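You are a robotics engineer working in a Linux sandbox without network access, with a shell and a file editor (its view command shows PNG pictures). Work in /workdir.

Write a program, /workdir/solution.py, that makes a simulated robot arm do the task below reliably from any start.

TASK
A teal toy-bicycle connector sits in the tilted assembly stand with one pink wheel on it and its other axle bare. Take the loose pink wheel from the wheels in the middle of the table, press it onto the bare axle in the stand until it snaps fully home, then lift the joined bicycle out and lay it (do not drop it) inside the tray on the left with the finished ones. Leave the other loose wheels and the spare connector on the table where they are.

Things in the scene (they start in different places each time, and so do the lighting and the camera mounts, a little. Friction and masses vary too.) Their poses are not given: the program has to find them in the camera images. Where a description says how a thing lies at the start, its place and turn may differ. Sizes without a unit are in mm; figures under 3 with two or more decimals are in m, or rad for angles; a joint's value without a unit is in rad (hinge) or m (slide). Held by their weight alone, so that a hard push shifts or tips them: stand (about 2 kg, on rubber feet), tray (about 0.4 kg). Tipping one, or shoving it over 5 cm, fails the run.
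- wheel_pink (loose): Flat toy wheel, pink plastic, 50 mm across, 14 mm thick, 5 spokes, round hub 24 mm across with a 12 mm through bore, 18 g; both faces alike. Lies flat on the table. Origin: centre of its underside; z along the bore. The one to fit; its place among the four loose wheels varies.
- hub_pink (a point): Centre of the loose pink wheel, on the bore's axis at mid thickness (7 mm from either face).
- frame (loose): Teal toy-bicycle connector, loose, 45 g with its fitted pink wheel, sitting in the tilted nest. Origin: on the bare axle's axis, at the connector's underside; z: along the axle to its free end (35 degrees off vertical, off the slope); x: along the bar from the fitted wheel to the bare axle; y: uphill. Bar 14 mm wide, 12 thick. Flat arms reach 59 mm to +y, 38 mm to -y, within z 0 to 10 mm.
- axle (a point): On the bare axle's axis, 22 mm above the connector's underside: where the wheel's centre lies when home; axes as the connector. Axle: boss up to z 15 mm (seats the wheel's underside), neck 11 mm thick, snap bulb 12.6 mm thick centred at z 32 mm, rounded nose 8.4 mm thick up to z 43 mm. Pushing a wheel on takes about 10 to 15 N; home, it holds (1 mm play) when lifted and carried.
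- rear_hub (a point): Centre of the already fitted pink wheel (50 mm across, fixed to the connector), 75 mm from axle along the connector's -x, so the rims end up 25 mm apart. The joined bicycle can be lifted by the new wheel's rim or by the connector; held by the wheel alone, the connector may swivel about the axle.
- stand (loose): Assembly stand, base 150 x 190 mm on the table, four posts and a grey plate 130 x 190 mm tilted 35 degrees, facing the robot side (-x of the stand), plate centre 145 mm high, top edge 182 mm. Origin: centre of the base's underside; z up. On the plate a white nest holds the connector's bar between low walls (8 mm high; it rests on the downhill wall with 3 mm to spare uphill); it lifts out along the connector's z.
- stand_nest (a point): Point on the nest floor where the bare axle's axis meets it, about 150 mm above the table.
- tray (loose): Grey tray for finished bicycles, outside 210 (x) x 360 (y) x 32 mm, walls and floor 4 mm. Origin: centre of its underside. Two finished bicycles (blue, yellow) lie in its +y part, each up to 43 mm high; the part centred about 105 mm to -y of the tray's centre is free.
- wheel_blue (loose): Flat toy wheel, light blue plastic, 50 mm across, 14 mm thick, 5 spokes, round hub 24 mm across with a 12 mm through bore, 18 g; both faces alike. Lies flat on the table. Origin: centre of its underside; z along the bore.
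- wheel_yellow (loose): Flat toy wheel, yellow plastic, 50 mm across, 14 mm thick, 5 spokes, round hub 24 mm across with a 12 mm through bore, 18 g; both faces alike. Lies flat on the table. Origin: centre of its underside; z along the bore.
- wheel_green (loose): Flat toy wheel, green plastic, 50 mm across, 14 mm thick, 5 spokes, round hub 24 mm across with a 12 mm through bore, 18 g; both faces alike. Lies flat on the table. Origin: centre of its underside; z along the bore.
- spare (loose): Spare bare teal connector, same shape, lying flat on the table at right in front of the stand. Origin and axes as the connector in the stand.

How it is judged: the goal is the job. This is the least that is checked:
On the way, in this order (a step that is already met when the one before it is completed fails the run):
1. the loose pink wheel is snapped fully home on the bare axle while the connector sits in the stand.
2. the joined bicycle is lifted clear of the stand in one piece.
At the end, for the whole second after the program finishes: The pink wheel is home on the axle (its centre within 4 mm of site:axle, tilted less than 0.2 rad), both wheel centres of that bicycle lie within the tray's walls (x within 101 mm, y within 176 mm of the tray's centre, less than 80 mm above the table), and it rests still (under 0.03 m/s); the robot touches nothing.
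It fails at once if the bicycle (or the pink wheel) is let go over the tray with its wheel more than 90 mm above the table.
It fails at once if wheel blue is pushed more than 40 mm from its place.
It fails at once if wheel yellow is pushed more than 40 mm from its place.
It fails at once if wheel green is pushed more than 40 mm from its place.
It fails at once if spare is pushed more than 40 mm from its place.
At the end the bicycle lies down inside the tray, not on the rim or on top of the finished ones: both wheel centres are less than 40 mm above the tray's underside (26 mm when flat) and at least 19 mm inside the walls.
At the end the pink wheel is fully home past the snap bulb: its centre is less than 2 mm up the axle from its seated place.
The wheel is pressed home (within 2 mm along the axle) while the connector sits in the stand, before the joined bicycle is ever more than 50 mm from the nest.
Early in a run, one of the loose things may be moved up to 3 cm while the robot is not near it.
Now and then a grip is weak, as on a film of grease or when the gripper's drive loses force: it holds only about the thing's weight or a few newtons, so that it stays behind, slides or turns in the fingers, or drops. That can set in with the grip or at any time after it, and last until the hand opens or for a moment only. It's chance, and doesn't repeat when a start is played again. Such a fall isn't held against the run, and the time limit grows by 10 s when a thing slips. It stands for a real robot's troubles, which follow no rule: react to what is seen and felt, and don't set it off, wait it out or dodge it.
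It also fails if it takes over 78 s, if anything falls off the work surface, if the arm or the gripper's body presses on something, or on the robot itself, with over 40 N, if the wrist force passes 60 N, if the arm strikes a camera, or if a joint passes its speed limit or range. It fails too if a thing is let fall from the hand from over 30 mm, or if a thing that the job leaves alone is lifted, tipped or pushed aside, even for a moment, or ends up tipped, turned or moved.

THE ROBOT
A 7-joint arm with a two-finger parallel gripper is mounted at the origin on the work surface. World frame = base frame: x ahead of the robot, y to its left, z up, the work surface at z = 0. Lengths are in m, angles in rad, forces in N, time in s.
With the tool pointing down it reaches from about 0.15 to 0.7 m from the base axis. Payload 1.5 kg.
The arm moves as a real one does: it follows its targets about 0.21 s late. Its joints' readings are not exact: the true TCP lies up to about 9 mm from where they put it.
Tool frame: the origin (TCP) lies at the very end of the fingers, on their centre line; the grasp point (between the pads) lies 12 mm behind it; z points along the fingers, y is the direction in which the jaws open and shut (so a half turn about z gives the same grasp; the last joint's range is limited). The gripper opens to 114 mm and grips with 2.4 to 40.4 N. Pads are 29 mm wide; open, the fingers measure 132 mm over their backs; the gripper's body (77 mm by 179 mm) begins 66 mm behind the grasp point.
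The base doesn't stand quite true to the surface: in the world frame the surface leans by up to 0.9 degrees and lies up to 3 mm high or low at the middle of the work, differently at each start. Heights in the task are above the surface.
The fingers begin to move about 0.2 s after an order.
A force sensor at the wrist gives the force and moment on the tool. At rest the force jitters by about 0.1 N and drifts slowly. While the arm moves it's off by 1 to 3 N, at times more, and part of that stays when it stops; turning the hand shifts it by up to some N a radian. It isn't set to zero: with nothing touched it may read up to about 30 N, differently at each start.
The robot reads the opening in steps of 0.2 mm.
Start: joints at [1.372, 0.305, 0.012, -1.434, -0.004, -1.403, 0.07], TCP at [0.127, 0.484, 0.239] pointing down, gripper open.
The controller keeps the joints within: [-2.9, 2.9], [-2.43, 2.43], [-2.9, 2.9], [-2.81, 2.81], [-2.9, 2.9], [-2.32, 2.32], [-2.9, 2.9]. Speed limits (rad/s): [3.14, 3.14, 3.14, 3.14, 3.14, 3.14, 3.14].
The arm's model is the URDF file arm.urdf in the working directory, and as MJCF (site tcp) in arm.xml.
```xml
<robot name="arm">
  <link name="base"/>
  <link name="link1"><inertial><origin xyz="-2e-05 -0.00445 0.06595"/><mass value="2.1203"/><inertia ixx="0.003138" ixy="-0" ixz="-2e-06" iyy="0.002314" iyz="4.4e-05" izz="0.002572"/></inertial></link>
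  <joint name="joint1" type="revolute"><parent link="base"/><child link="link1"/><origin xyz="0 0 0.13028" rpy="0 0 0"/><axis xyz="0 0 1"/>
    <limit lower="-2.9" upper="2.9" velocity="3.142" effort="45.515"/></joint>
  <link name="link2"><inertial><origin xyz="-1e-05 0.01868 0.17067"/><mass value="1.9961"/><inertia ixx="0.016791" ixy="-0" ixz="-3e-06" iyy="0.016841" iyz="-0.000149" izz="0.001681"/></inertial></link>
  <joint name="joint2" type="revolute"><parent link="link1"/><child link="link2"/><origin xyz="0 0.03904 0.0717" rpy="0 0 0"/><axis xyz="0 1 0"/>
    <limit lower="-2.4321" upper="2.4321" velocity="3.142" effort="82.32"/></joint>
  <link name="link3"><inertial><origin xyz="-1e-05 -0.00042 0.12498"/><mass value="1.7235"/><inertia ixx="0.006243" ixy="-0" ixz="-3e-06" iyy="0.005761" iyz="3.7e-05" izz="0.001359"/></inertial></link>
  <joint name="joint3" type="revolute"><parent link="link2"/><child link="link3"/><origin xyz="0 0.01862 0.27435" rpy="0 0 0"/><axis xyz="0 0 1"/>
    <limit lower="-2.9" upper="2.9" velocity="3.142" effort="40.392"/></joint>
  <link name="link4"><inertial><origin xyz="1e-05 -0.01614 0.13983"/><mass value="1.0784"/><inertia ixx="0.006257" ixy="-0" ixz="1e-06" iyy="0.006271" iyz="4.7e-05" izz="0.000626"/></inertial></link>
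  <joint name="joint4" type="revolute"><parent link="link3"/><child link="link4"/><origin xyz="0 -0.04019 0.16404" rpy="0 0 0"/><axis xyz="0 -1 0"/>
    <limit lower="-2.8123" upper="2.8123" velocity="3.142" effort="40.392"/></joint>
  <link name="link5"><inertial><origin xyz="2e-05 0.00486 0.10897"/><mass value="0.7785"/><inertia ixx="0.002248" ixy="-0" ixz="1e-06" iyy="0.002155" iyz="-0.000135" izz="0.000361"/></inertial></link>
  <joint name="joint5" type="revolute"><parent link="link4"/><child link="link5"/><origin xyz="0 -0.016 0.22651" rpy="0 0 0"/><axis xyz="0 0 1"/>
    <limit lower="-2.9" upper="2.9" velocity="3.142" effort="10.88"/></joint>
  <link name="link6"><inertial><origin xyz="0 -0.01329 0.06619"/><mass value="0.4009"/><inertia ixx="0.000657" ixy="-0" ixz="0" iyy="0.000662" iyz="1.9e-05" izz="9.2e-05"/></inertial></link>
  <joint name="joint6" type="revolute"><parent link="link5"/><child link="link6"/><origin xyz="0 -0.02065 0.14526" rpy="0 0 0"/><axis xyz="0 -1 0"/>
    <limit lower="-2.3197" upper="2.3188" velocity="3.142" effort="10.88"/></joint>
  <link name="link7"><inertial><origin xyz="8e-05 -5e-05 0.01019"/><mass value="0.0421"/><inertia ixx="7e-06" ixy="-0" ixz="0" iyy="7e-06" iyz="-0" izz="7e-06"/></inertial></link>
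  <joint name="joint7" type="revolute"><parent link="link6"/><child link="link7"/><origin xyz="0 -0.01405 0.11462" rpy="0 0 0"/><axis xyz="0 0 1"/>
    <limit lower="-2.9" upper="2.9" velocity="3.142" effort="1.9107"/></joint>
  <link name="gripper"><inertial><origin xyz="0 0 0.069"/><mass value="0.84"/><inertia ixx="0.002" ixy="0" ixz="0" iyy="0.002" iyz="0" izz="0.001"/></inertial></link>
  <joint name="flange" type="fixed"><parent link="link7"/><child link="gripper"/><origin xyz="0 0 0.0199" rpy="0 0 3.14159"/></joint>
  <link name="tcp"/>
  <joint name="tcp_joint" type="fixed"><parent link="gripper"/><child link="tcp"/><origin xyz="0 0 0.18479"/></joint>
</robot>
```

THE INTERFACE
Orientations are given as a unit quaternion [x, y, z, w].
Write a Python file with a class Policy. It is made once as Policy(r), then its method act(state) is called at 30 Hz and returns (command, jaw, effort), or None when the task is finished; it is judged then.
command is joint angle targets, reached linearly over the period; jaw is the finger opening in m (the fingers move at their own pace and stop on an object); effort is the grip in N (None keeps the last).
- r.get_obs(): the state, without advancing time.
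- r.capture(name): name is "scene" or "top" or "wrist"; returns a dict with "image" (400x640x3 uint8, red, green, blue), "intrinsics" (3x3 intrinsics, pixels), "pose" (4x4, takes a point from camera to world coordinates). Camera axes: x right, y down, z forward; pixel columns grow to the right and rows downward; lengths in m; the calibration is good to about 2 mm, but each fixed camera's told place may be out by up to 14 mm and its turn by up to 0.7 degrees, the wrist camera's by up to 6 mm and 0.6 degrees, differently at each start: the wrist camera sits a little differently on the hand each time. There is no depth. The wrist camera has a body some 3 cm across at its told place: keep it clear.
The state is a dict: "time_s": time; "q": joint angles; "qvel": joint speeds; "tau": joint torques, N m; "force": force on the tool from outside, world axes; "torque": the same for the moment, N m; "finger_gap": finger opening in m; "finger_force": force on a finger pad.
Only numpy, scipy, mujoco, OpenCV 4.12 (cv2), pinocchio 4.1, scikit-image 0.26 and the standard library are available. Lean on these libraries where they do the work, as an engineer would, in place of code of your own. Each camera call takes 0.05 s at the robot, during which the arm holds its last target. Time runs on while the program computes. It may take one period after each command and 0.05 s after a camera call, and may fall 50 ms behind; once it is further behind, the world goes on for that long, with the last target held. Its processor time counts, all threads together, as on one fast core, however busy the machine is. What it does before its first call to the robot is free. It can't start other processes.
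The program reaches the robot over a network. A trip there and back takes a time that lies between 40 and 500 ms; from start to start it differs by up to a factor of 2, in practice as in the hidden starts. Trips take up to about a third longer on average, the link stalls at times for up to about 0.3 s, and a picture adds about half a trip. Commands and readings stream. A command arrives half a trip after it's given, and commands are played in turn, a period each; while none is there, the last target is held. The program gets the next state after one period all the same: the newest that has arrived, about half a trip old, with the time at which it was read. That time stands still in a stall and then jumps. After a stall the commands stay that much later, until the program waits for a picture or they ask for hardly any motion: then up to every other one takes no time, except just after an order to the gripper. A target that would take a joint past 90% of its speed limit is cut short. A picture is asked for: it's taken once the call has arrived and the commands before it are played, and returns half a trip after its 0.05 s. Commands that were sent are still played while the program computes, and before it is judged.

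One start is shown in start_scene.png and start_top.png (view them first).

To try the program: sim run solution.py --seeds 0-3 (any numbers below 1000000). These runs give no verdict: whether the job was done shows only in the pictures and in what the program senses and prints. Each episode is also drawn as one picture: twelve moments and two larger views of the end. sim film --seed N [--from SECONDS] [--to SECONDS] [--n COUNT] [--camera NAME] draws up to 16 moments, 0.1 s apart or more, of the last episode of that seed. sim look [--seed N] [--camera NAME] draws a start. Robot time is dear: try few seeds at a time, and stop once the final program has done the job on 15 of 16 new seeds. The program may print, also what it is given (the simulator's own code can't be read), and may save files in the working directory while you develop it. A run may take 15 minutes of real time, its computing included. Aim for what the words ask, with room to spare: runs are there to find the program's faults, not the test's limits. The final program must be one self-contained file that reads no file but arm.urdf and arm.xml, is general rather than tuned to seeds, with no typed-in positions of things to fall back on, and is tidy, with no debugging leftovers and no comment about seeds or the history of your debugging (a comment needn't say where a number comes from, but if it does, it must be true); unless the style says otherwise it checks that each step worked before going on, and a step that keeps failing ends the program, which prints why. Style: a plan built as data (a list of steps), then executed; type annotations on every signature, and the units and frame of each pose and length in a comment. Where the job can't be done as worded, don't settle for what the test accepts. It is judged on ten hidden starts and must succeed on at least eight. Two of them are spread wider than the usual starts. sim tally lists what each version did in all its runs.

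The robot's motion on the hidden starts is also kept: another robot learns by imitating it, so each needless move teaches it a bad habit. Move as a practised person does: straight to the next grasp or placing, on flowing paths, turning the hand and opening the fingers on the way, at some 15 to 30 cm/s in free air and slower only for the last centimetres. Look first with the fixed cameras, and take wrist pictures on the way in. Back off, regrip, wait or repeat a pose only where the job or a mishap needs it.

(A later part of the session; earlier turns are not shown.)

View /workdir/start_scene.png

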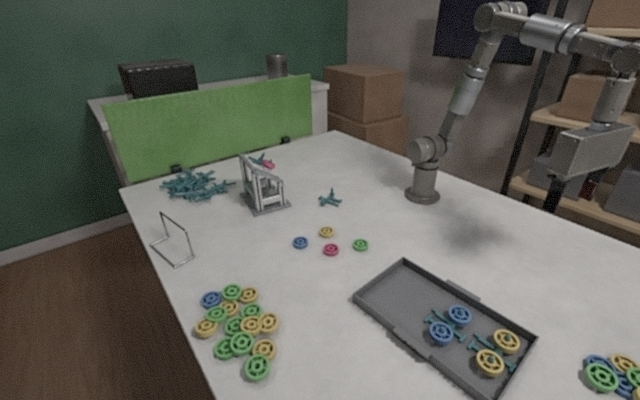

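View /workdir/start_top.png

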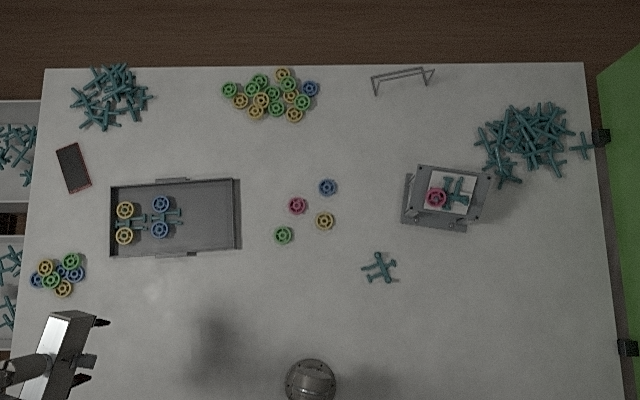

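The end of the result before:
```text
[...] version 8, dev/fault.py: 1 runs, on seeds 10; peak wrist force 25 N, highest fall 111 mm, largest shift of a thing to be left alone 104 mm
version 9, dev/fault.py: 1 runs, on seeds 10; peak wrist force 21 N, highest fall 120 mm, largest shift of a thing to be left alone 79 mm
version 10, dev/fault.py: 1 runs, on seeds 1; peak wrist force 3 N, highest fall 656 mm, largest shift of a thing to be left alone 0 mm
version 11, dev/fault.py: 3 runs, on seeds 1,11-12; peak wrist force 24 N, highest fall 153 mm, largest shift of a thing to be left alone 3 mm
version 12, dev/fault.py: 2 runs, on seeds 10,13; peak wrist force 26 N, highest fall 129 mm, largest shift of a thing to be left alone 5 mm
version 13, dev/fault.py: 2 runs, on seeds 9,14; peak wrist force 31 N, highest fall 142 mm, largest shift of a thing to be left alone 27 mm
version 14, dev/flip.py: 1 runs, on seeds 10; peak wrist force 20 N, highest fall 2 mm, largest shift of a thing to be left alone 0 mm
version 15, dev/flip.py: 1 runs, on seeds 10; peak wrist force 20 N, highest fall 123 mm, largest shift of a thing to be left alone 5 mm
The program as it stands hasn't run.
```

```bash
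cd /workdir && sed -n 520,930p solution.py
```

```bash
cd /workdir && sed -n 930,1320p solution.py
```

```text


class Mishap(Exception):
    """A step did not work; the message says why."""


@dataclass(frozen=True)
class Route:
    """A smooth tool path (world), sampled evenly along its length."""
    positions: Array                 # m
    angles: Array                    # rad: ZYX Euler angles away from pointing down

    @classmethod
    def through(cls, start: Array, corners: Sequence[Array], goal: Array,
                turning: tuple[float, float] = (0.0, 1.0)) -> Route:
        """From pose to pose (world), rounding corners (world, m), and turning the hand between
        two fractions of the way."""
        control = np.array([start[:3, 3], *corners, goal[:3, 3]])
        degree = min(2, len(control) - 1)
        knots = np.r_[[0] * degree, np.linspace(0, 1, len(control) - degree + 1), [1] * degree]
        curve = BSpline(knots, control, degree)(np.linspace(0, 1, 400))
        along = np.r_[0, np.cumsum(np.linalg.norm(np.diff(curve, axis=0), axis=1) + 1e-9)]
        share = np.linspace(0, 1, 150)
        positions = np.column_stack([np.interp(share * along[-1], along, axis) for axis in curve.T])
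        first, last = (Rotation.from_matrix((pose @ FLIP)[:3, :3]).as_euler("ZYX")
                       for pose in (start, goal))
        turned = np.clip((share - turning[0]) / (turning[1] - turning[0]), 0, 1)
        turned = (turned + turned * turned * (3 - 2 * turned)) / 2
        return cls(positions, first + turned[:, None] * (last - first))

    def poses(self, stations: Array) -> Array:
        """Tool poses (world) at fractional sample numbers."""
        table = np.c_[self.positions, self.angles]
        rows = np.column_stack([np.interp(stations, np.arange(len(table)), c) for c in table.T])
        poses = np.tile(np.eye(4), (len(rows), 1, 1))
        poses[:, :3, 3] = rows[:, :3]
        poses[:, :3, :3] = Rotation.from_euler("ZYX", rows[:, 3:]).as_matrix()
        return poses @ FLIP

    def timed(self, speed: float, leave: tuple[float, float], arrive: tuple[float, float]) -> Array:
        """The sample number reached in each period, at up to speed (m/s); leave and arrive are a
        length (m) at either end of the route and the speed (m/s) allowed on it."""
        lengths = np.linalg.norm(np.diff(self.positions, axis=0), axis=1) + 1e-9
        turns = np.linalg.norm(np.diff(self.angles, axis=0), axis=1)
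        along = np.cumsum(lengths)
        limit = np.minimum(speed, TURN_RATE * lengths / (turns + 1e-12))
        for near, slow in ((along <= leave[0], leave[1]), (along >= along[-1] - arrive[0], arrive[1])):
            limit[near] = np.minimum(limit[near], slow)
        ways = np.diff(self.positions, axis=0) / lengths[:, None]
        bends = gaussian_filter1d(np.linalg.norm(np.gradient(ways, axis=0), axis=1) / lengths, 2.0)
        limit = np.minimum(limit, np.sqrt(ACCELERATION / (bends + 1e-6)))
        limit[[0, -1]] = np.minimum(limit[[0, -1]], np.sqrt(ACCELERATION * lengths[0] / 2))
        gaps = np.abs(along[:, None] - along)
        speeds = np.sqrt((limit ** 2 + 2 * ACCELERATION * gaps).min(axis=1))
        times = np.r_[0, np.cumsum(lengths / speeds)]
        ticks = np.arange(-1, times[-1] / PERIOD + 2) * PERIOD
        stations = gaussian_filter1d(np.interp(ticks, times, np.arange(len(times))), 1.0, mode="nearest")
        return np.r_[stations[1:-1], len(times) - 1]


class Arm:
    """The robot: its latest state, its present command, and motions that update the command."""

    def __init__(self, robot: Any) -> None:
        self.model = mujoco.MjModel.from_xml_path("arm.xml")
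        self.data = mujoco.MjData(self.model)
        self.robot = robot
        self.state: dict[str, Any] = {}
        self.joints = np.zeros(7)            # commanded (rad)
        self.jaw = 0.114                     # commanded opening (m)
        self.effort = GRIP                   # commanded grip (N)
        self.told_mount: Array | None = None  # tool frame: the wrist camera, as reported
        self.mount: Array | None = None      # tool frame: the wrist camera, as calibrated
        self.mount_support = 0.0             # how well that calibration fitted (see Fit)

    def forward(self, joints: Array) -> Array:
        """Tool pose (world) at joint angles (rad)."""
        self.data.qpos[:] = joints
        mujoco.mj_kinematics(self.model, self.data)
        site = self.data.site("tcp")
        return pose_of(site.xpos, site.xmat.reshape(3, 3))

    @property
    def target(self) -> Array:
        """Commanded tool pose (world)."""
        return self.forward(self.joints)

    @property
    def tool(self) -> Array:
        """Measured tool pose (world)."""
        return self.forward(self.state["q"])

    @property
    def gap(self) -> float:
        """Measured opening (m)."""
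        return float(self.state["finger_gap"])

    def inverse(self, pose: Array) -> Array:
        """Joint angles (rad) for a tool pose (world) near the commanded one, elbow kept up."""
        joints, jacobian = self.joints.copy(), np.zeros((6, 7))
        posture = -0.03 * joints * (np.arange(7) == 2)
        for _ in range(3):
            now = self.forward(joints)
            mujoco.mj_comPos(self.model, self.data)
            mujoco.mj_jacSite(self.model, self.data, jacobian[:3], jacobian[3:], self.model.site("tcp").id)
            error = np.r_[pose[:3, 3] - now[:3, 3],
                          Rotation.from_matrix(pose[:3, :3] @ now[:3, :3].T).as_rotvec()]
            joints += posture + jacobian.T @ np.linalg.solve(
                jacobian @ jacobian.T + 1e-4 * np.eye(6), error - jacobian @ posture)
            joints = joints.clip(*(self.model.jnt_range + (JOINT_MARGIN, -JOINT_MARGIN)).T)
            posture[:] = 0
        if distance(self.forward(joints), pose) > 5 * MM:
            raise Mishap("the place is out of the arm's reach")
        return joints

    def step_to(self, pose: Array) -> Motion:
        """Command a nearby tool pose (world), in one period unless a joint would be too fast."""
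        start, end = self.joints, self.inverse(pose)
        count = max(1, int(np.ceil(np.abs(end - start).max() / (JOINT_RATE * PERIOD))))
        for joints in np.linspace(start, end, count + 1)[1:]:
            self.joints = joints
            yield

    def follow(self, route: Route, speed: float = CRUISE, leave: tuple[float, float] = (0, CRUISE),
               arrive: tuple[float, float] = (0, CRUISE), until: Callable[[], bool] = lambda: False,
               brake: bool = False) -> Motion:
        """Run along a route (see Route.timed); returns whether `until` cut it short, in which case
        the hand stops at once, or within the next few centimetres if it is to brake."""
        stations = route.timed(speed, leave, arrive)
        for tick, pose in enumerate(route.poses(stations)):
            if until():
                if brake:
                    ticks = tick - 1 + np.cumsum(np.linspace(0.9, 0.1, 7))
                    for last in route.poses(np.interp(ticks, np.arange(len(stations)), stations)):
                        yield from self.step_to(last)
                return True
            yield from self.step_to(pose)
        return False

    def ease_off(self) -> Motion:
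        """Take the command back to where the hand is, so that it stops leaning on anything."""
        if distance(self.target, self.tool) > MM:
            yield from self.follow(Route.through(self.target, [], self.tool), speed=0.08)

    def wait(self, until: Callable[[], bool], limit: float) -> Motion:
        """Hold the command until a condition is met, for at most limit (s); returns whether it was."""
        for _ in range(round(limit / PERIOD)):
            if until():
                return True
            yield
        return until()

    def look(self, camera: str) -> Picture:
        """Take a picture.  A wrist picture gets the calibrated camera pose; the first one must be
        taken with the arm at rest."""
        shot = self.robot.capture(camera)
        self.state = self.robot.get_obs()
        if camera != "wrist":
            return Picture(shot["image"], shot["intrinsics"], shot["pose"])
        if self.told_mount is None:
            self.told_mount = self.mount = relative(self.tool, shot["pose"])
        tool = shot["pose"] @ np.linalg.inv(self.told_mount)
        return Picture(shot["image"], shot["intrinsics"], tool @ self.mount, tool)

    def calibrate(self, picture: Picture) -> Picture:
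        """Find the wrist camera's true place on the hand from a picture of the open fingers,
        unless it is already well known; returns the picture with that place."""
        if self.mount_support < 0.85:
            fit = fit_fingertips(replace(picture, pose=picture.tool @ self.told_mount), self.gap)
            if fit.support > self.mount_support:
                self.mount = relative(fit.pose, picture.tool @ self.told_mount)
                self.mount_support = fit.support
        return replace(picture, pose=picture.tool @ self.mount)


# ------------------------------------------------------------------------------------ the job

JAW_ROOM = 16 * MM                   # the jaws open this much wider than what they grip
GRIP_DEPTH = 4 * MM                  # the fingertips pass a wheel's mid plane by this
LOOK_HEIGHT = 0.10                   # m from a wheel to the fingertips for a picture of it
CARRY_HEIGHT = 0.16                  # m from the table to the fingertips on reaching the tray
AIM_Z = 60 * MM                      # connector frame: the wheel's centre for the last look
PRESS_SPEED = 0.024                  # m/s
SEAT_FORCE = 16.0                    # N: more than the snap takes
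PRESS_LIMIT = 30.0                   # N
TOUCH_GAP = 8 * MM                   # above the tray's floor, from where it is felt for
TOUCH_SPEED = 0.010                  # m/s
TOUCH_FORCE = 3.0                    # N
LIGHT_GRIP = 5.0                     # N: holds the bicycle, but yields when it meets the floor
MAX_TURN = 0.4                       # rad that a wheel may turn in the fingers and still be fitted
MAX_TWIST = 1.85                     # rad from the arm's bearing to the hand's x axis at the stand
RESTING_ROLLS = np.array([0, 148, -148])     # degrees about its bar at which a bicycle can lie
NOMINAL_HOLD = shift(z=-GRIP_DEPTH) @ FLIP   # tool frame: a wheel gripped as planned
# Tool frame (m): how far in x and y the fingers reach when open round a wheel.
FINGER_SWEEP = np.array([15 * MM, WHEEL_RADIUS + JAW_ROOM / 2 + 9 * MM])
NO_POINTS = np.zeros((0, 3))


class Job:
    """What is known about the scene, and the steps and recoveries that use it."""

    def __init__(self, arm: Arm) -> None:
        self.arm = arm
        self.table = 0.0                      # world z (m) of the table
        self.wheel = np.eye(4)                # world: the wheel to be picked up next
        self.clutter = NO_POINTS              # world (m): points of other things round it
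        self.free_spot = np.zeros(3)          # world (m): where the loose wheel lay on the table
        self.connector = np.eye(4)            # world: the connector as it sits in the stand
        self.tray = np.eye(4)                 # world
        self.top_corrected = False            # whether the top camera's offset has been taken out
        self.width = 2 * WHEEL_RADIUS         # m: of what is, or is to be, between the fingers
        self.held = NOMINAL_HOLD              # tool frame: the wheel in the fingers
        self.swivel = np.eye(4)               # wheel frame: the connector hanging from that wheel
        self.overturned: Array | None = None  # tool frame: the connector, if held upside down

    # -- steps

    def survey(self) -> Motion:
        """Find the things with the top camera, and calibrate the wrist camera on the fingertips."""
        arm = self.arm
        yield from arm.wait(lambda: np.abs(arm.state["qvel"]).max() < 0.05, 1.0)
        top = arm.look("top")
        connector = find_connector(top)
        if connector is None:
            raise Mishap("the top camera does not see the connector in the stand")
        self.connector = connector
        loose = self.sightings(top, joined=False)
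        if not loose:
            raise Mishap("the top camera does not see a loose pink wheel")
        self.wheel, self.clutter = loose[0], find_clutter(top, loose[0])
        left_half = shift(REACH / 2, REACH / 2)  # world: middle of the work area's left half
        self.tray, contrast = find_tray(top, left_half, REACH / 2, np.arange(-36, 37, 4), 6 * MM)
        if contrast < 0.08:
            raise Mishap("the top camera does not see the tray")
        arm.calibrate(arm.look("wrist"))

    def pick_wheel(self) -> Motion:
        """Go over the loose wheel, look at it and grip its rim."""
        picture = yield from self.look_at_wheel()
        self.see_loose_wheel(picture)
        threaded = self.on_axle(self.wheel) is not None
        clutter = NO_POINTS if threaded else find_clutter(picture, self.wheel, self.hand_mask(picture))
        yield from self.grip_rim(self.wheel, clutter, heading(self.arm.target[:3, 0]))

    def line_up(self) -> Motion:
        """Carry the wheel to the stand and hold it in line with the axle, just off its nose."""
        arm = self.arm
        if self.on_axle(arm.target @ self.held) is not None:
            return
        view = self.tool_on_axle(SEAT_Z + LOOK_HEIGHT, x=-20 * MM)
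        route = self.route_away(view, 15 * MM, (0.15, 0.95))
        if (yield from arm.follow(route, until=self.lost_grip, brake=True)):
            raise Mishap("the wheel slipped out of the fingers")
        self.aim(search=True)
        corner = self.tool_on_axle(AIM_Z + 20 * MM)[:3, 3]
        route = Route.through(arm.target, [corner], self.tool_on_axle(AIM_Z), (0, 0.85))
        yield from arm.follow(route, speed=0.15, until=self.lost_grip)
        self.aim(search=False)

    def press(self) -> Motion:
        """Push the wheel down the axle until it stands on the boss under more than the snap's force."""
        arm = self.arm
        rest, axis = arm.state["force"], self.connector[:3, 2]

        def push() -> float:
            """Force (N) on the tool along the axle."""
            return float((arm.state["force"] - rest) @ axis)

        def above_seat(tool: Array) -> float:
            """How far (m) up the axle from its seat a tool pose (world) holds the wheel."""
            return float(relative(self.connector, tool @ self.held)[2, 3] - SEAT_Z)

        def seated() -> bool:
            slack = 2.5 * MM if push() > PRESS_LIMIT - 4 else 0.0
            return push() > SEAT_FORCE and -6 * MM < above_seat(arm.tool) < slack

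        def ended() -> bool:
            on_nose = above_seat(arm.tool) > NOSE_Z - SEAT_Z + 2 * MM
            blocked = push() > (6.0 if on_nose else PRESS_LIMIT)
            sliding = above_seat(arm.tool) < -6 * MM
            return seated() or blocked or sliding or self.lost_grip()

        # The arm gives under load, so it is sent some millimetres beyond the seat.
        corner = self.tool_on_axle(SEAT_Z + above_seat(arm.target) - 4 * MM)[:3, 3]
        stroke = Route.through(arm.target, [corner] * 2, self.tool_on_axle(SEAT_Z - 5 * MM), (0, 0.2))
        if not (yield from arm.follow(stroke, PRESS_SPEED, until=ended)):
            lean_on = Route.through(arm.target, [], self.tool_on_axle(SEAT_Z - 14 * MM))
            yield from arm.follow(lean_on, speed=0.005, until=ended)
        felt = f"{push():.0f} N with the hand {above_seat(arm.tool) / MM:+.1f} mm from the seat"
        if not seated() or self.lost_grip():
            yield from arm.ease_off()
            raise Mishap(f"the wheel did not seat ({felt})")
        if distance(self.held, NOMINAL_HOLD) > 6 * MM:  # it slid on the way: too poor a hold to lift by
            yield from self.regrip_on_axle(SEAT_Z)

    def carry(self) -> Motion:
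        """Lift the bicycle out, bring it up to the tray, and see how it hangs and where the tray is."""
        arm = self.arm
        short = apply(self.tray, (WHEELBASE / 2, -TRAY_HALF[1] - 35 * MM, 0))  # world: just short of it
        view = hand_down((*short[:2], self.table + CARRY_HEIGHT), heading(self.tray[:3, 1]))
        route = self.route_away(view, 25 * MM, (0.2, 0.85))
        if (yield from arm.follow(route, leave=(18 * MM, 0.1), until=self.lost_grip, brake=True)):
            raise Mishap("the bicycle slipped out of the fingers")
        picture = arm.look("wrist")
        if self.overturned is None and not (self.see_held_wheel(picture) and self.see_swivel(picture)):
            raise Mishap("the bicycle is not seen in the fingers")
        self.see_tray(picture)

    def lay(self) -> Motion:
        """Lower the bicycle, bar across the tray, until it stands on the floor, and let go."""
        arm = self.arm
        goal, sag = self.laying_pose()
        near = shift(z=TOUCH_GAP) @ goal
        end = near[:3, 3]
        if sag[2] > 25 * MM:  # the far end meets the floor first; swing the bicycle flat about it
            arm.effort = LIGHT_GRIP
            corners = [end + sag + (0, 0, 0.05), end + sag, end + sag, end + sag * (0, 0, 0.9)]
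            turning, arrive = (0, 0.35), (1.3 * np.linalg.norm(sag), 0.08)
        else:
            corners = [end + (0, 0, up) for up in (0.085, 0.04, 0.04)]
            turning, arrive = (0, 0.6), (0, CRUISE)
        rest = airborne = arm.state["force"][2]

        def disturbed() -> bool:
            return self.lost_grip() or arm.state["force"][2] > rest + 10

        def landed() -> bool:
            nonlocal airborne
            if arm.tool[2, 3] > near[2, 3] + MM:
                airborne = arm.state["force"][2]
            return arm.state["force"][2] > airborne + TOUCH_FORCE or disturbed()

        route = Route.through(arm.target, corners, near, turning)
        if not (yield from arm.follow(route, arrive=arrive, until=disturbed)):
            arm.effort = LIGHT_GRIP
            feel = Route.through(arm.target, [], shift(z=-14 * MM) @ goal)
            yield from arm.follow(feel, TOUCH_SPEED, until=landed)
        if distance(arm.tool, goal) > 17 * MM:
            problem = "slipped out of the fingers" if self.lost_grip() else "met something on the way down"
            yield from arm.ease_off()
            raise Mishap(f"the bicycle {problem}")
        arm.jaw = self.width + JAW_ROOM
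        yield from arm.ease_off()
        yield from self.release()

    def confirm(self) -> Motion:
        """Raise the hand and see that the whole bicycle lies in the tray."""
        arm = self.arm
        if arm.target[2, 3] < self.table + LOOK_HEIGHT:
            route = Route.through(arm.target, [], arm.target @ shift(z=-LOOK_HEIGHT))
            yield from arm.follow(route, leave=(10 * MM, 0.1))
        found = self.see_bicycle(arm.look("wrist"))
        if found is None:
            raise Mishap("the bicycle is not seen where it was laid")
        if not self.in_tray(found):
            raise Mishap("the bicycle does not lie flat inside the tray")

    # -- recoveries; each returns the name of the step to go on with

    def recover_wheel(self) -> Motion:
        """Get the loose wheel back into a good grip."""
        if (yield from self.take_stock()):
            picture = self.arm.look("wrist")
            if self.see_held_wheel(picture):
                z = self.on_axle(picture.tool @ self.held)
                if z is not None:
                    yield from self.regrip_on_axle(z)
                    return "press"
                if lean(self.held @ FLIP) <= MAX_TURN:
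                    return "line up"
            yield from self.put_down(self.free_spot)
        yield from self.search(joined=False)
        return "pick wheel"

    def recover_bicycle(self) -> Motion:
        """Get the bicycle back into a good grip, unless it already lies in the tray."""
        if (yield from self.take_stock()):
            if self.overturned is not None and not self.lost_grip():
                return "carry"
            picture = self.arm.look("wrist")
            if self.see_held_wheel(picture):
                if self.see_swivel(picture):
                    return "carry"
                if lean(self.held @ FLIP) <= MAX_TURN:  # the wheel came off the axle
                    return "line up"
            yield from self.put_down(apply(self.tray, TRAY_FREE + (0, 0, TRAY_WALL)))
        yield from self.search(joined=True)
        picture = yield from self.look_at_wheel()
        found = self.see_bicycle(picture)
        if found is None:
            raise Mishap("the bicycle does not lie so that it can be gripped")
        if self.in_tray(found):
            return "confirm"
        if lean(found) > np.pi / 2:
            yield from self.grip_bar_ends(found)
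        else:
            wheel = found @ shift(z=SEAT_Z)
            clutter = find_clutter(picture, wheel, self.bicycle_mask(picture, found))
            across_bar = found[:3, 1] * np.sign(found[:3, 1] @ self.tray[:3, 1])
            yield from self.grip_rim(wheel, clutter, heading(across_bar))
        return "carry"

    # -- parts of steps and recoveries

    def look_at_wheel(self) -> Motion:
        """Bring the open hand over the wheel to be picked up; returns a wrist picture."""
        arm = self.arm
        self.width, self.overturned = 2 * WHEEL_RADIUS, None
        arm.jaw = self.width + JAW_ROOM
        grasp, _ = self.choose_grasp(self.wheel, self.clutter, heading(self.wheel_on_axle(0)[:3, 0]))
        yield from arm.follow(self.route_to_look(grasp @ shift(z=-LOOK_HEIGHT)))
```

```text
        yield from arm.follow(self.route_to_look(grasp @ shift(z=-LOOK_HEIGHT)))
        picture = arm.calibrate(arm.look("wrist"))
        if arm.mount_support < 0.5:
            raise Mishap("the wrist camera does not see the fingertips")
        return picture

    def grip_rim(self, wheel: Array, clutter: Array, yaw: float) -> Motion:
        """Take a wheel (pose, world) by its rim; clutter and yaw are as for choose_grasp."""
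        grasp, room = self.choose_grasp(wheel, clutter, yaw)
        if room < MM:
            raise Mishap("there is no room for the hand round the wheel")
        yield from self.close_in(grasp)

    def grip_bar_ends(self, bicycle: Array) -> Motion:
        """Take a bicycle that lies on its wheels (connector pose, world) by the ends of its bar."""
        arm = self.arm
        grasps = bicycle @ shift(-WHEELBASE / 2, 0, 11 * MM) @ spins(np.array([90, -90]))
        bearing, yaw = heading(bicycle[:3, 3]), heading(arm.target[:3, 0])
        usable = [grasp for grasp in grasps if abs(heading(grasp[:3, 0]) - bearing) < 2.5
                  and self.stand_clearance(apply(grasp, HAND_BODY)).min() > 5 * MM]
        if not usable or lean(bicycle @ FLIP) > 0.8:
            raise Mishap("there is no room for the hand at the overturned bicycle")
        grasp = min(usable, key=lambda pose: abs(heading(pose[:3, 0]) - yaw))
        self.width, self.overturned = BAR_LENGTH, relative(grasp, bicycle)
        arm.jaw = self.width + JAW_ROOM
        yield from self.close_in(grasp)

    def close_in(self, grasp: Array) -> Motion:
        """Come down along the fingers to a tool pose (world) and grip there."""
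        arm = self.arm
        rest = arm.state["force"]
        corners = [apply(grasp, (0, 0, -back)) for back in (0.055, 0.025, 0.025)]
        blocked = yield from arm.follow(
            Route.through(arm.target, corners, grasp, (0, 0.65)), arrive=(12 * MM, 0.06),
            until=lambda: (rest - arm.state["force"]) @ grasp[:3, 2] > 10)
        if blocked:
            yield from arm.ease_off()
            raise Mishap("the fingers met something on the way down")
        yield from self.grip()

    def grip(self) -> Motion:
        """Close the fingers; a grip that feels weak is taken once more."""
        arm = self.arm
        self.held = NOMINAL_HOLD

        def closed() -> bool:
            firm = arm.gap < self.width + 3 * MM and arm.state["finger_force"] > GRIP / 3
            return firm or arm.gap < self.width - 6 * MM

        for last_try in (False, True):
            arm.jaw, arm.effort = 0.0, GRIP
            if (yield from arm.wait(closed, 1.5)) or last_try:
                break
            yield from self.release()
        if self.lost_grip():
            raise Mishap(f"the fingers closed to {arm.gap / MM:.0f} mm, not {self.width / MM:.0f}")

    def release(self) -> Motion:
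        """Open the fingers and wait until they are clear of what they held."""
        arm = self.arm
        arm.jaw = self.width + JAW_ROOM
        if not (yield from arm.wait(lambda: arm.gap > self.width + 4 * MM, 2.5)):
            raise Mishap("the fingers did not open")

    def regrip_on_axle(self, z: float) -> Motion:
        """Take a fresh grip on the wheel, which is threaded on the axle at connector z (m)."""
        yield from self.release()
        self.held = NOMINAL_HOLD
        yield from self.arm.follow(Route.through(self.arm.target, [], self.tool_on_axle(z)), speed=0.08)
        yield from self.grip()

    def take_stock(self) -> Motion:
        """Let the arm and the fingers come to rest; returns whether the fingers hold anything."""
        arm = self.arm
        if arm.jaw > 0:
            return False
        yield from arm.wait(lambda: arm.gap < 3 * MM or (
            arm.state["finger_force"] > 0.1 and distance(arm.tool, arm.target) < 2 * MM), 1.5)
        return arm.gap >= 3 * MM

    def put_down(self, place: Array) -> Motion:
        """Lower whatever is in the fingers to just above a place (world, m) and let go."""
        arm = self.arm
        goal = hand_down(place + (0, 0, 22 * MM), heading(arm.target[:3, 0]))
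        yield from arm.follow(self.route_to_look(goal @ shift(z=-LOOK_HEIGHT)))
        arm.effort = LIGHT_GRIP
        yield from arm.follow(Route.through(arm.target, [], goal), speed=0.08)
        yield from self.release()
        yield from arm.follow(Route.through(arm.target, [], goal @ shift(z=-LOOK_HEIGHT)))

    def search(self, joined: bool) -> Motion:
        """Find the loose wheel again, or the bicycle if joined, with whichever camera sees it."""
        arm = self.arm
        arm.jaw, arm.effort = 2 * WHEEL_RADIUS + JAW_ROOM, GRIP
        for arm_in_the_way in (False, True):
            if arm_in_the_way:
                bearing = heading(arm.target[:3, 3])
                drawn_in = apply(turn("Z", bearing), (0.28, 0, 0.3))  # world (m): up, near the base
                yield from arm.follow(self.route_to_look(hand_down(drawn_in, bearing + 1.0)))
            for camera in ("wrist", "top", "scene"):
                picture = arm.look(camera)
                seen = self.sightings(picture, joined)
                if seen:
                    self.wheel = seen[0]
                    self.clutter = NO_POINTS if joined else find_clutter(picture, self.wheel)
                    return
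        raise Mishap(f"no camera sees the {'bicycle' if joined else 'loose wheel'}")

    # -- what is felt and seen

    def lost_grip(self) -> bool:
        return abs(self.arm.gap - self.width) > 6 * MM

    def hand_mask(self, picture: Picture, with_wheel: bool = False) -> Array:
        """Pixels of a wrist picture that the hand, and the held wheel, cover."""
        bodies = finger_blocks(self.arm.gap) + [apply(self.held, disc(0, 26.5, (-7, 7)))] * with_wheel
        mask = picture.cover(apply(picture.tool, body) for body in bodies)
        mask[-28:] = 1  # the fingers' rail
        return mask

    def bicycle_mask(self, picture: Picture, bicycle: Array) -> Array:
        """Pixels of a wrist picture on or near the hand and a bicycle (connector pose, world)."""
        mask = self.hand_mask(picture) | picture.cover(apply(bicycle, part) for _, part in BICYCLE.solids)
        return cv2.dilate(mask, np.ones((11, 11), np.uint8))

    def sightings(self, picture: Picture, joined: bool) -> list[Array]:
        """Rough poses (world) of the pink wheels in a picture, on the stand's plate or on the
        table; until the bicycle is joined, the connector's own wheel is left out."""
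        hidden = None if picture.tool is None else self.hand_mask(picture)
        level = shift(z=self.table + (SEAT_Z if joined else WHEEL_HALF))
        plate = self.connector @ shift(z=SEAT_Z)
        to_hub = apply(self.connector, REAR_HUB) - picture.pose[:3, 3]
        poses = []
        for centre in find_wheels(picture, level, hidden):
            ray = centre - picture.pose[:3, 3]
            if not joined and np.linalg.norm(np.cross(ray, to_hub)) < 38 * MM * np.linalg.norm(ray):
                continue
            x, y, _ = apply(np.linalg.inv(plate), picture.on_plane(picture.project(centre), plate))
            if abs(x + WHEELBASE / 2) < 0.10 and abs(y) < 0.08:
                poses.append(self.wheel_on_axle(SEAT_Z, x, y))
            elif centre[0] > 0 and 0.18 < np.hypot(*centre[:2]) < REACH:
                poses.append(pose_of(centre))
        return poses

    def see_loose_wheel(self, picture: Picture) -> None:
        """Measure the loose wheel's pose, and by it the table's height and the top camera's offset."""
        seen, hidden = self.sightings(picture, joined=False), self.hand_mask(picture)
        if not seen:
            raise Mishap("the wrist camera does not see the loose wheel")
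        guess = min(seen, key=lambda pose: distance(pose, self.wheel))
        fit = fit_shape(picture, WHEEL, guess, [0.01] * 3 + [0.02, 0.02, 1e-4], (12, 8, 5, 3, 2), hidden)
        if fit.support < 0.6:  # it may lean on something
            fit = fit_shape(picture, WHEEL, guess, [0.02] * 3 + [0.4, 0.4, 1e-4],
                            (16, 16, 12, 8, 5, 3, 3, 2), hidden)
        if fit.support < 0.6:
            raise Mishap("the loose wheel does not lie so that it can be gripped")
        expected, self.wheel, centre = self.wheel[:3, 3], fit.pose, fit.pose[:3, 3]
        if lean(fit.pose) < 0.05 and abs(centre[2] - WHEEL_HALF) < 15 * MM:
            self.wheel, self.free_spot = pose_of(centre), centre - (0, 0, WHEEL_HALF)
            self.table = self.free_spot[2]
            if not self.top_corrected:
                offset = pose_of(centre - expected)
                self.connector, self.tray = offset @ self.connector, offset @ self.tray
        self.top_corrected = True

    def see_held_wheel(self, picture: Picture) -> bool:
        """Measure where the wheel sits in the fingers; returns whether it is there."""
        hidden, spread = self.hand_mask(picture), [3 * MM, MM, 3 * MM, 0.01, 0.05, 1e-4]
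        fit = fit_shape(picture, WHEEL, picture.tool @ self.held, spread, (5, 3, 2), hidden)
        if fit.support < 0.8:  # it may have slid or turned between the pads
            slid = [shift(x * MM, 0, z * MM) for x in range(-16, 17, 2) for z in range(-36, 7, 2)]
            poses = (np.array(slid)[:, None] @ spins(np.arange(-75, 76, 15), "Y")).reshape(-1, 4, 4)
            guess = best_match(picture, WHEEL, picture.tool @ poses @ FLIP, hidden).pose
            spread = [5 * MM, MM, 5 * MM, 0.01, 0.2, 1e-4]
            moved = fit_shape(picture, WHEEL, guess, spread, (8, 8, 5, 3, 2), hidden)
            fit = moved if moved.support > fit.support + 0.15 else fit
        if fit.support < 0.55:
            return False
        self.held = relative(picture.tool, fit.pose)
        return True

    def aim(self, search: bool) -> None:
        """Measure the held wheel and the connector in one wrist picture, so that the errors of
        camera and joints cancel; search says that the connector's place is only roughly known."""
        picture = self.arm.look("wrist")
        if self.lost_grip() or not self.see_held_wheel(picture):
            raise Mishap("the wheel is no longer in the fingers")
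        if lean(self.held @ FLIP) > MAX_TURN:
            raise Mishap("the wheel has turned in the fingers")
        hidden = self.hand_mask(picture, with_wheel=True)
        if search:
            guess = find_connector(picture, hidden)
            spread, reaches = [0.01] * 3 + [0.02, 0.02, 0.1], (10, 8, 5, 3, 2)
        else:
            guess, spread, reaches = self.connector, [3 * MM] * 3 + [0.01] * 3, (6, 3, 2)
        fit = None if guess is None else fit_shape(picture, HALF_BICYCLE, guess, spread, reaches, hidden)
        if fit is None or fit.support < 0.55:
            raise Mishap("the connector is not seen in the stand")
        self.connector = fit.pose

    def see_swivel(self, picture: Picture) -> bool:
        """Measure how the connector hangs from the held wheel; returns whether it is there."""
        wheel = picture.tool @ self.held
        match = best_match(picture, HALF_BICYCLE, wheel @ shift(z=-SEAT_Z) @ spins(np.arange(0, 360, 2)),
                           self.hand_mask(picture, with_wheel=True))
        self.swivel = relative(wheel, match.pose)
        nose = picture.project(apply(match.pose, [[(0, 0, z * MM) for z in (34, 36, 38)]]))
        return match.support > 0.2 or picture.sample("teal", nose).mean() > 8

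    def see_tray(self, picture: Picture) -> None:
        """Measure the tray's pose past the carried bicycle."""
        hidden = self.bicycle_mask(picture, picture.tool @ self.hanging())
        guess = shift(z=self.table - self.tray[2, 3]) @ self.tray
        tray, contrast = find_tray(picture, guess, 66 * MM, np.arange(-9, 10, 1.5), 3 * MM, hidden)
        if contrast < 0.025:
            raise Mishap("the wrist camera does not see the tray")
        self.tray = refine_tray(picture, tray, hidden)

    def see_bicycle(self, picture: Picture) -> Array | None:
        """Pose (world) of the joined bicycle's connector in a wrist picture, either way up."""
        hidden, wheels = self.hand_mask(picture), self.sightings(picture, joined=True)
        if not wheels:
            return None
        best = Fit(np.eye(4), 0.0)
        for roll in spins(RESTING_ROLLS, "X"):
            about = np.concatenate([spins(np.arange(0, 360, 4)) @ roll @ shift(x, 0, -SEAT_Z)
                                    for x in (0, WHEELBASE)])
            poses = np.concatenate([wheel @ about for wheel in wheels])
            guess = best_match(picture, BICYCLE, poses, hidden).pose
            fit = fit_shape(picture, BICYCLE, guess, [0.015] * 3 + [0.15] * 3, (12, 8, 5, 3, 2, 2), hidden)
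            best = max(best, fit, key=lambda option: option.support)
            if best.support > 0.72:
                break
        return best.pose if best.support > 0.58 else None

    # -- where things are and where the hand can go

    def on_axle(self, wheel: Array) -> float | None:
        """Connector z (m) of a wheel's pose (world), if that wheel is threaded on the bare axle."""
        x, y, z = relative(self.connector, wheel)[:3, 3]
        return z if np.hypot(x, y) < 4 * MM and z < NOSE_Z + 2 * MM else None

    def in_tray(self, bicycle: Array) -> bool:
        """Whether a connector pose (world) has both wheels down on the tray's floor."""
        hubs = apply(relative(self.tray, bicycle), [(0, 0, SEAT_Z), REAR_HUB])  # tray frame (m)
        inside = (np.abs(hubs[:, :2]) < TRAY_HALF - TRAY_WALL - 22 * MM).all()
        flat = hubs[:, 2].max() < TRAY_WALL + SEAT_Z + 12 * MM and np.ptp(hubs[:, 2]) < 7 * MM
        return bool(inside and flat)

    def hanging(self) -> Array:
        """Pose (tool frame) of the carried bicycle's connector."""
        return self.held @ self.swivel if self.overturned is None else self.overturned

    def wheel_on_axle(self, z: float, x: float = 0.0, y: float = 0.0) -> Array:
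        """Pose (world) for the held wheel at (x, y, z) (m) in the connector frame.

        As far as the last joint allows, the jaws go across the bar and the camera over it: the
        connector swings downhill once it is lifted, and so comes to hang along the jaws' travel.
        """
        twist = heading(-self.connector[:3, 0]) - heading(self.connector[:3, 3])
        return self.connector @ shift(x, y, z) @ turn("Z", np.pi - max(0.0, twist - MAX_TWIST))

    def tool_on_axle(self, z: float, x: float = 0.0) -> Array:
        """Tool pose (world) that puts the held wheel at (x, 0, z) (m) in the connector frame."""
        return self.wheel_on_axle(z, x) @ np.linalg.inv(self.held)

    def laying_pose(self) -> tuple[Array, Array]:
        """Tool pose (world) that lays the bicycle flat on the tray's free floor, bar across the
        tray; and the way (world, m) from where its far end hangs there to where it will lie."""
        start = self.arm.target
        flat, bottom = self.overturned, NOSE_Z  # the connector (tool frame) and its lowest own z (m)
        if flat is None:
            flat, bottom = pose_of(self.held[:3, 3]) @ FLIP @ self.swivel, 0.0
        twist = (heading(self.tray[:3, 0]) - heading((start @ flat)[:3, 0]) + np.pi / 2) % np.pi - np.pi / 2
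        goal = hand_down((0, 0, 0), heading(start[:3, 0]) + twist)
        goal[:3, 3] = apply(self.tray, TRAY_FREE + (0, 0, TRAY_WALL)) \
            - apply(goal @ flat, BICYCLE_MIDDLE + (0, 0, bottom))
        far_end = REAR_HUB - (WHEEL_RADIUS, 0, WHEEL_HALF)  # connector frame
        return goal, apply(goal @ flat, far_end) - apply(goal @ self.hanging(), far_end)

    def stand_clearance(self, points: Array) -> Array:
        """Distance (m) of world points from the stand and what is in it; zero inside."""
        base = pose_of(apply(self.connector, STAND_MIDDLE)) @ turn("Z", heading(self.connector[:3, 1]))
        beside = np.abs(apply(np.linalg.inv(base), points)[..., :2]) - STAND_HALF
        above = np.maximum((points - self.connector[:3, 3]) @ self.connector[:3, 2] - NOSE_Z,
                           points[..., 2] - self.connector[2, 3] - STAND_TOP)
        return np.sqrt((beside.clip(0) ** 2).sum(axis=-1) + above.clip(0) ** 2)

    def route_clearance(self, route: Route) -> float:
        """The hand's least distance (m) from the stand along a route."""
        swept = apply_each(route.poses(np.arange(0, len(route.positions), 4)), HAND)
        return float(self.stand_clearance(swept).min())

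    def choose_grasp(self, wheel: Array, clutter: Array, yaw: float) -> tuple[Array, float]:
        """Tool pose (world) on the rim of a wheel (world) that keeps the fingers from clutter
        (world, m) and the hand from the stand, near a preferred yaw (rad); and the room left (m)."""
        yaws = np.degrees(yaw) + np.arange(-180, 180, 5)
        yaws = yaws[(np.abs(yaws - np.degrees(heading(wheel[:3, 3]))) < 145) & (np.abs(yaws) < 170)]
        grasps = wheel @ spins(yaws - np.degrees(heading(wheel[:3, 0]))) @ np.linalg.inv(NOMINAL_HOLD)
        obstacles = np.vstack([clutter, apply(self.tray, TRAY_RIM[:, 0])])
        outside = np.abs(apply_each(np.linalg.inv(grasps), obstacles)[..., :2]) - FINGER_SWEEP
        fingers = np.linalg.norm(outside.clip(0), axis=-1).min(axis=1)
        on_stand = wheel[2, 3] > self.table + NEST_HEIGHT / 2
        stand = self.stand_clearance(apply_each(grasps, HAND_BODY if on_stand else HAND)).min(axis=1)
        tight = (1 - fingers / (14 * MM)).clip(0) ** 2 + (1 - stand / (45 * MM)).clip(0) ** 2
        best = np.argmin(12 * tight + np.abs(np.radians(yaws) - yaw))
        return grasps[best], float(min(fingers[best], stand[best]))

    def route_away(self, goal: Array, straight: float, turning: tuple[float, float]) -> Route:
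        """Route that backs straight (m) out along the fingers and sweeps on to a goal (world) in
        the lowest arc that clears the stand."""
        start = self.arm.target
        out = apply(start, (0, 0, -straight))
        at_ends = self.stand_clearance(apply_each(np.array([start, goal]), HAND)).min()
        for arc in (0.10, 0.14, 0.18, 0.23, 0.28, 0.34):  # m back along the fingers
            route = Route.through(start, [out, out, apply(start, (0, 0, -arc))], goal, turning)
            if self.route_clearance(route) >= min(30 * MM, 0.8 * at_ends):
                break
        return route

    def route_to_look(self, goal: Array) -> Route:
        """Route to a tool pose (world) in free air: direct if that is clear, else in an arc."""
        start = self.arm.target
        direct = Route.through(start, [], goal, (0, 0.95))
        if start[2, 3] > self.table + 0.07 and self.route_clearance(direct) > 15 * MM:
            return direct
        return self.route_away(goal, 20 * MM, (0.2, 0.95))


# ------------------------------------------------------------------------------------ the plan

@dataclass(frozen=True)
class Step:
    name: str
    run: Callable[[Job], Motion]             # raises Mishap if the step did not work
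    recover: Callable[[Job], Motion] | None  # returns the name of the step to go on with
    attempts: int = 5


PLAN = [
    Step("survey", Job.survey, None),
    Step("pick wheel", Job.pick_wheel, Job.recover_wheel),
    Step("line up", Job.line_up, Job.recover_wheel),
    Step("press", Job.press, Job.recover_wheel),
    Step("carry", Job.carry, Job.recover_bicycle),
    Step("lay", Job.lay, Job.recover_bicycle),
    Step("confirm", Job.confirm, Job.recover_bicycle),
]


def execute(plan: Sequence[Step], job: Job) -> Motion:
    """Run the steps in order, recovering from mishaps until a step has used up its attempts."""
    names = [step.name for step in plan]
    failures: Counter[str] = Counter()
    index, recovering = 0, False
    while index < len(plan):
        step = plan[index]
        try:
            if recovering:
                index = names.index((yield from step.recover(job)))
            else:
                yield from step.run(job)
                print(f"{job.arm.state['time_s']:5.1f} s  {step.name}: done")
                index += 1
            recovering = False
        except Mishap as mishap:
            print(f"{job.arm.state['time_s']:5.1f} s  {step.name}: {mishap}")
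            failures[step.name] += 1
            if failures[step.name] >= step.attempts:
                print(f"Stopped: '{step.name}' keeps failing, last because {mishap}.")
                return
            recovering = step.recover is not None


class Policy:
    def __init__(self, r: Any) -> None:
        self.arm = Arm(r)
        self.job = Job(self.arm)
        self.progress = execute(PLAN, self.job)

    def act(self, state: dict[str, Any]) -> tuple[Array, float, float] | None:
        """One control period: joint targets (rad), jaw opening (m) and grip (N), or None when done."""
        if not self.arm.state:
            self.arm.joints = np.array(state["q"])
        self.arm.state = state
        try:
            next(self.progress)
        except StopIteration:
            return None
        return self.arm.joints, self.arm.jaw, self.arm.effort
```

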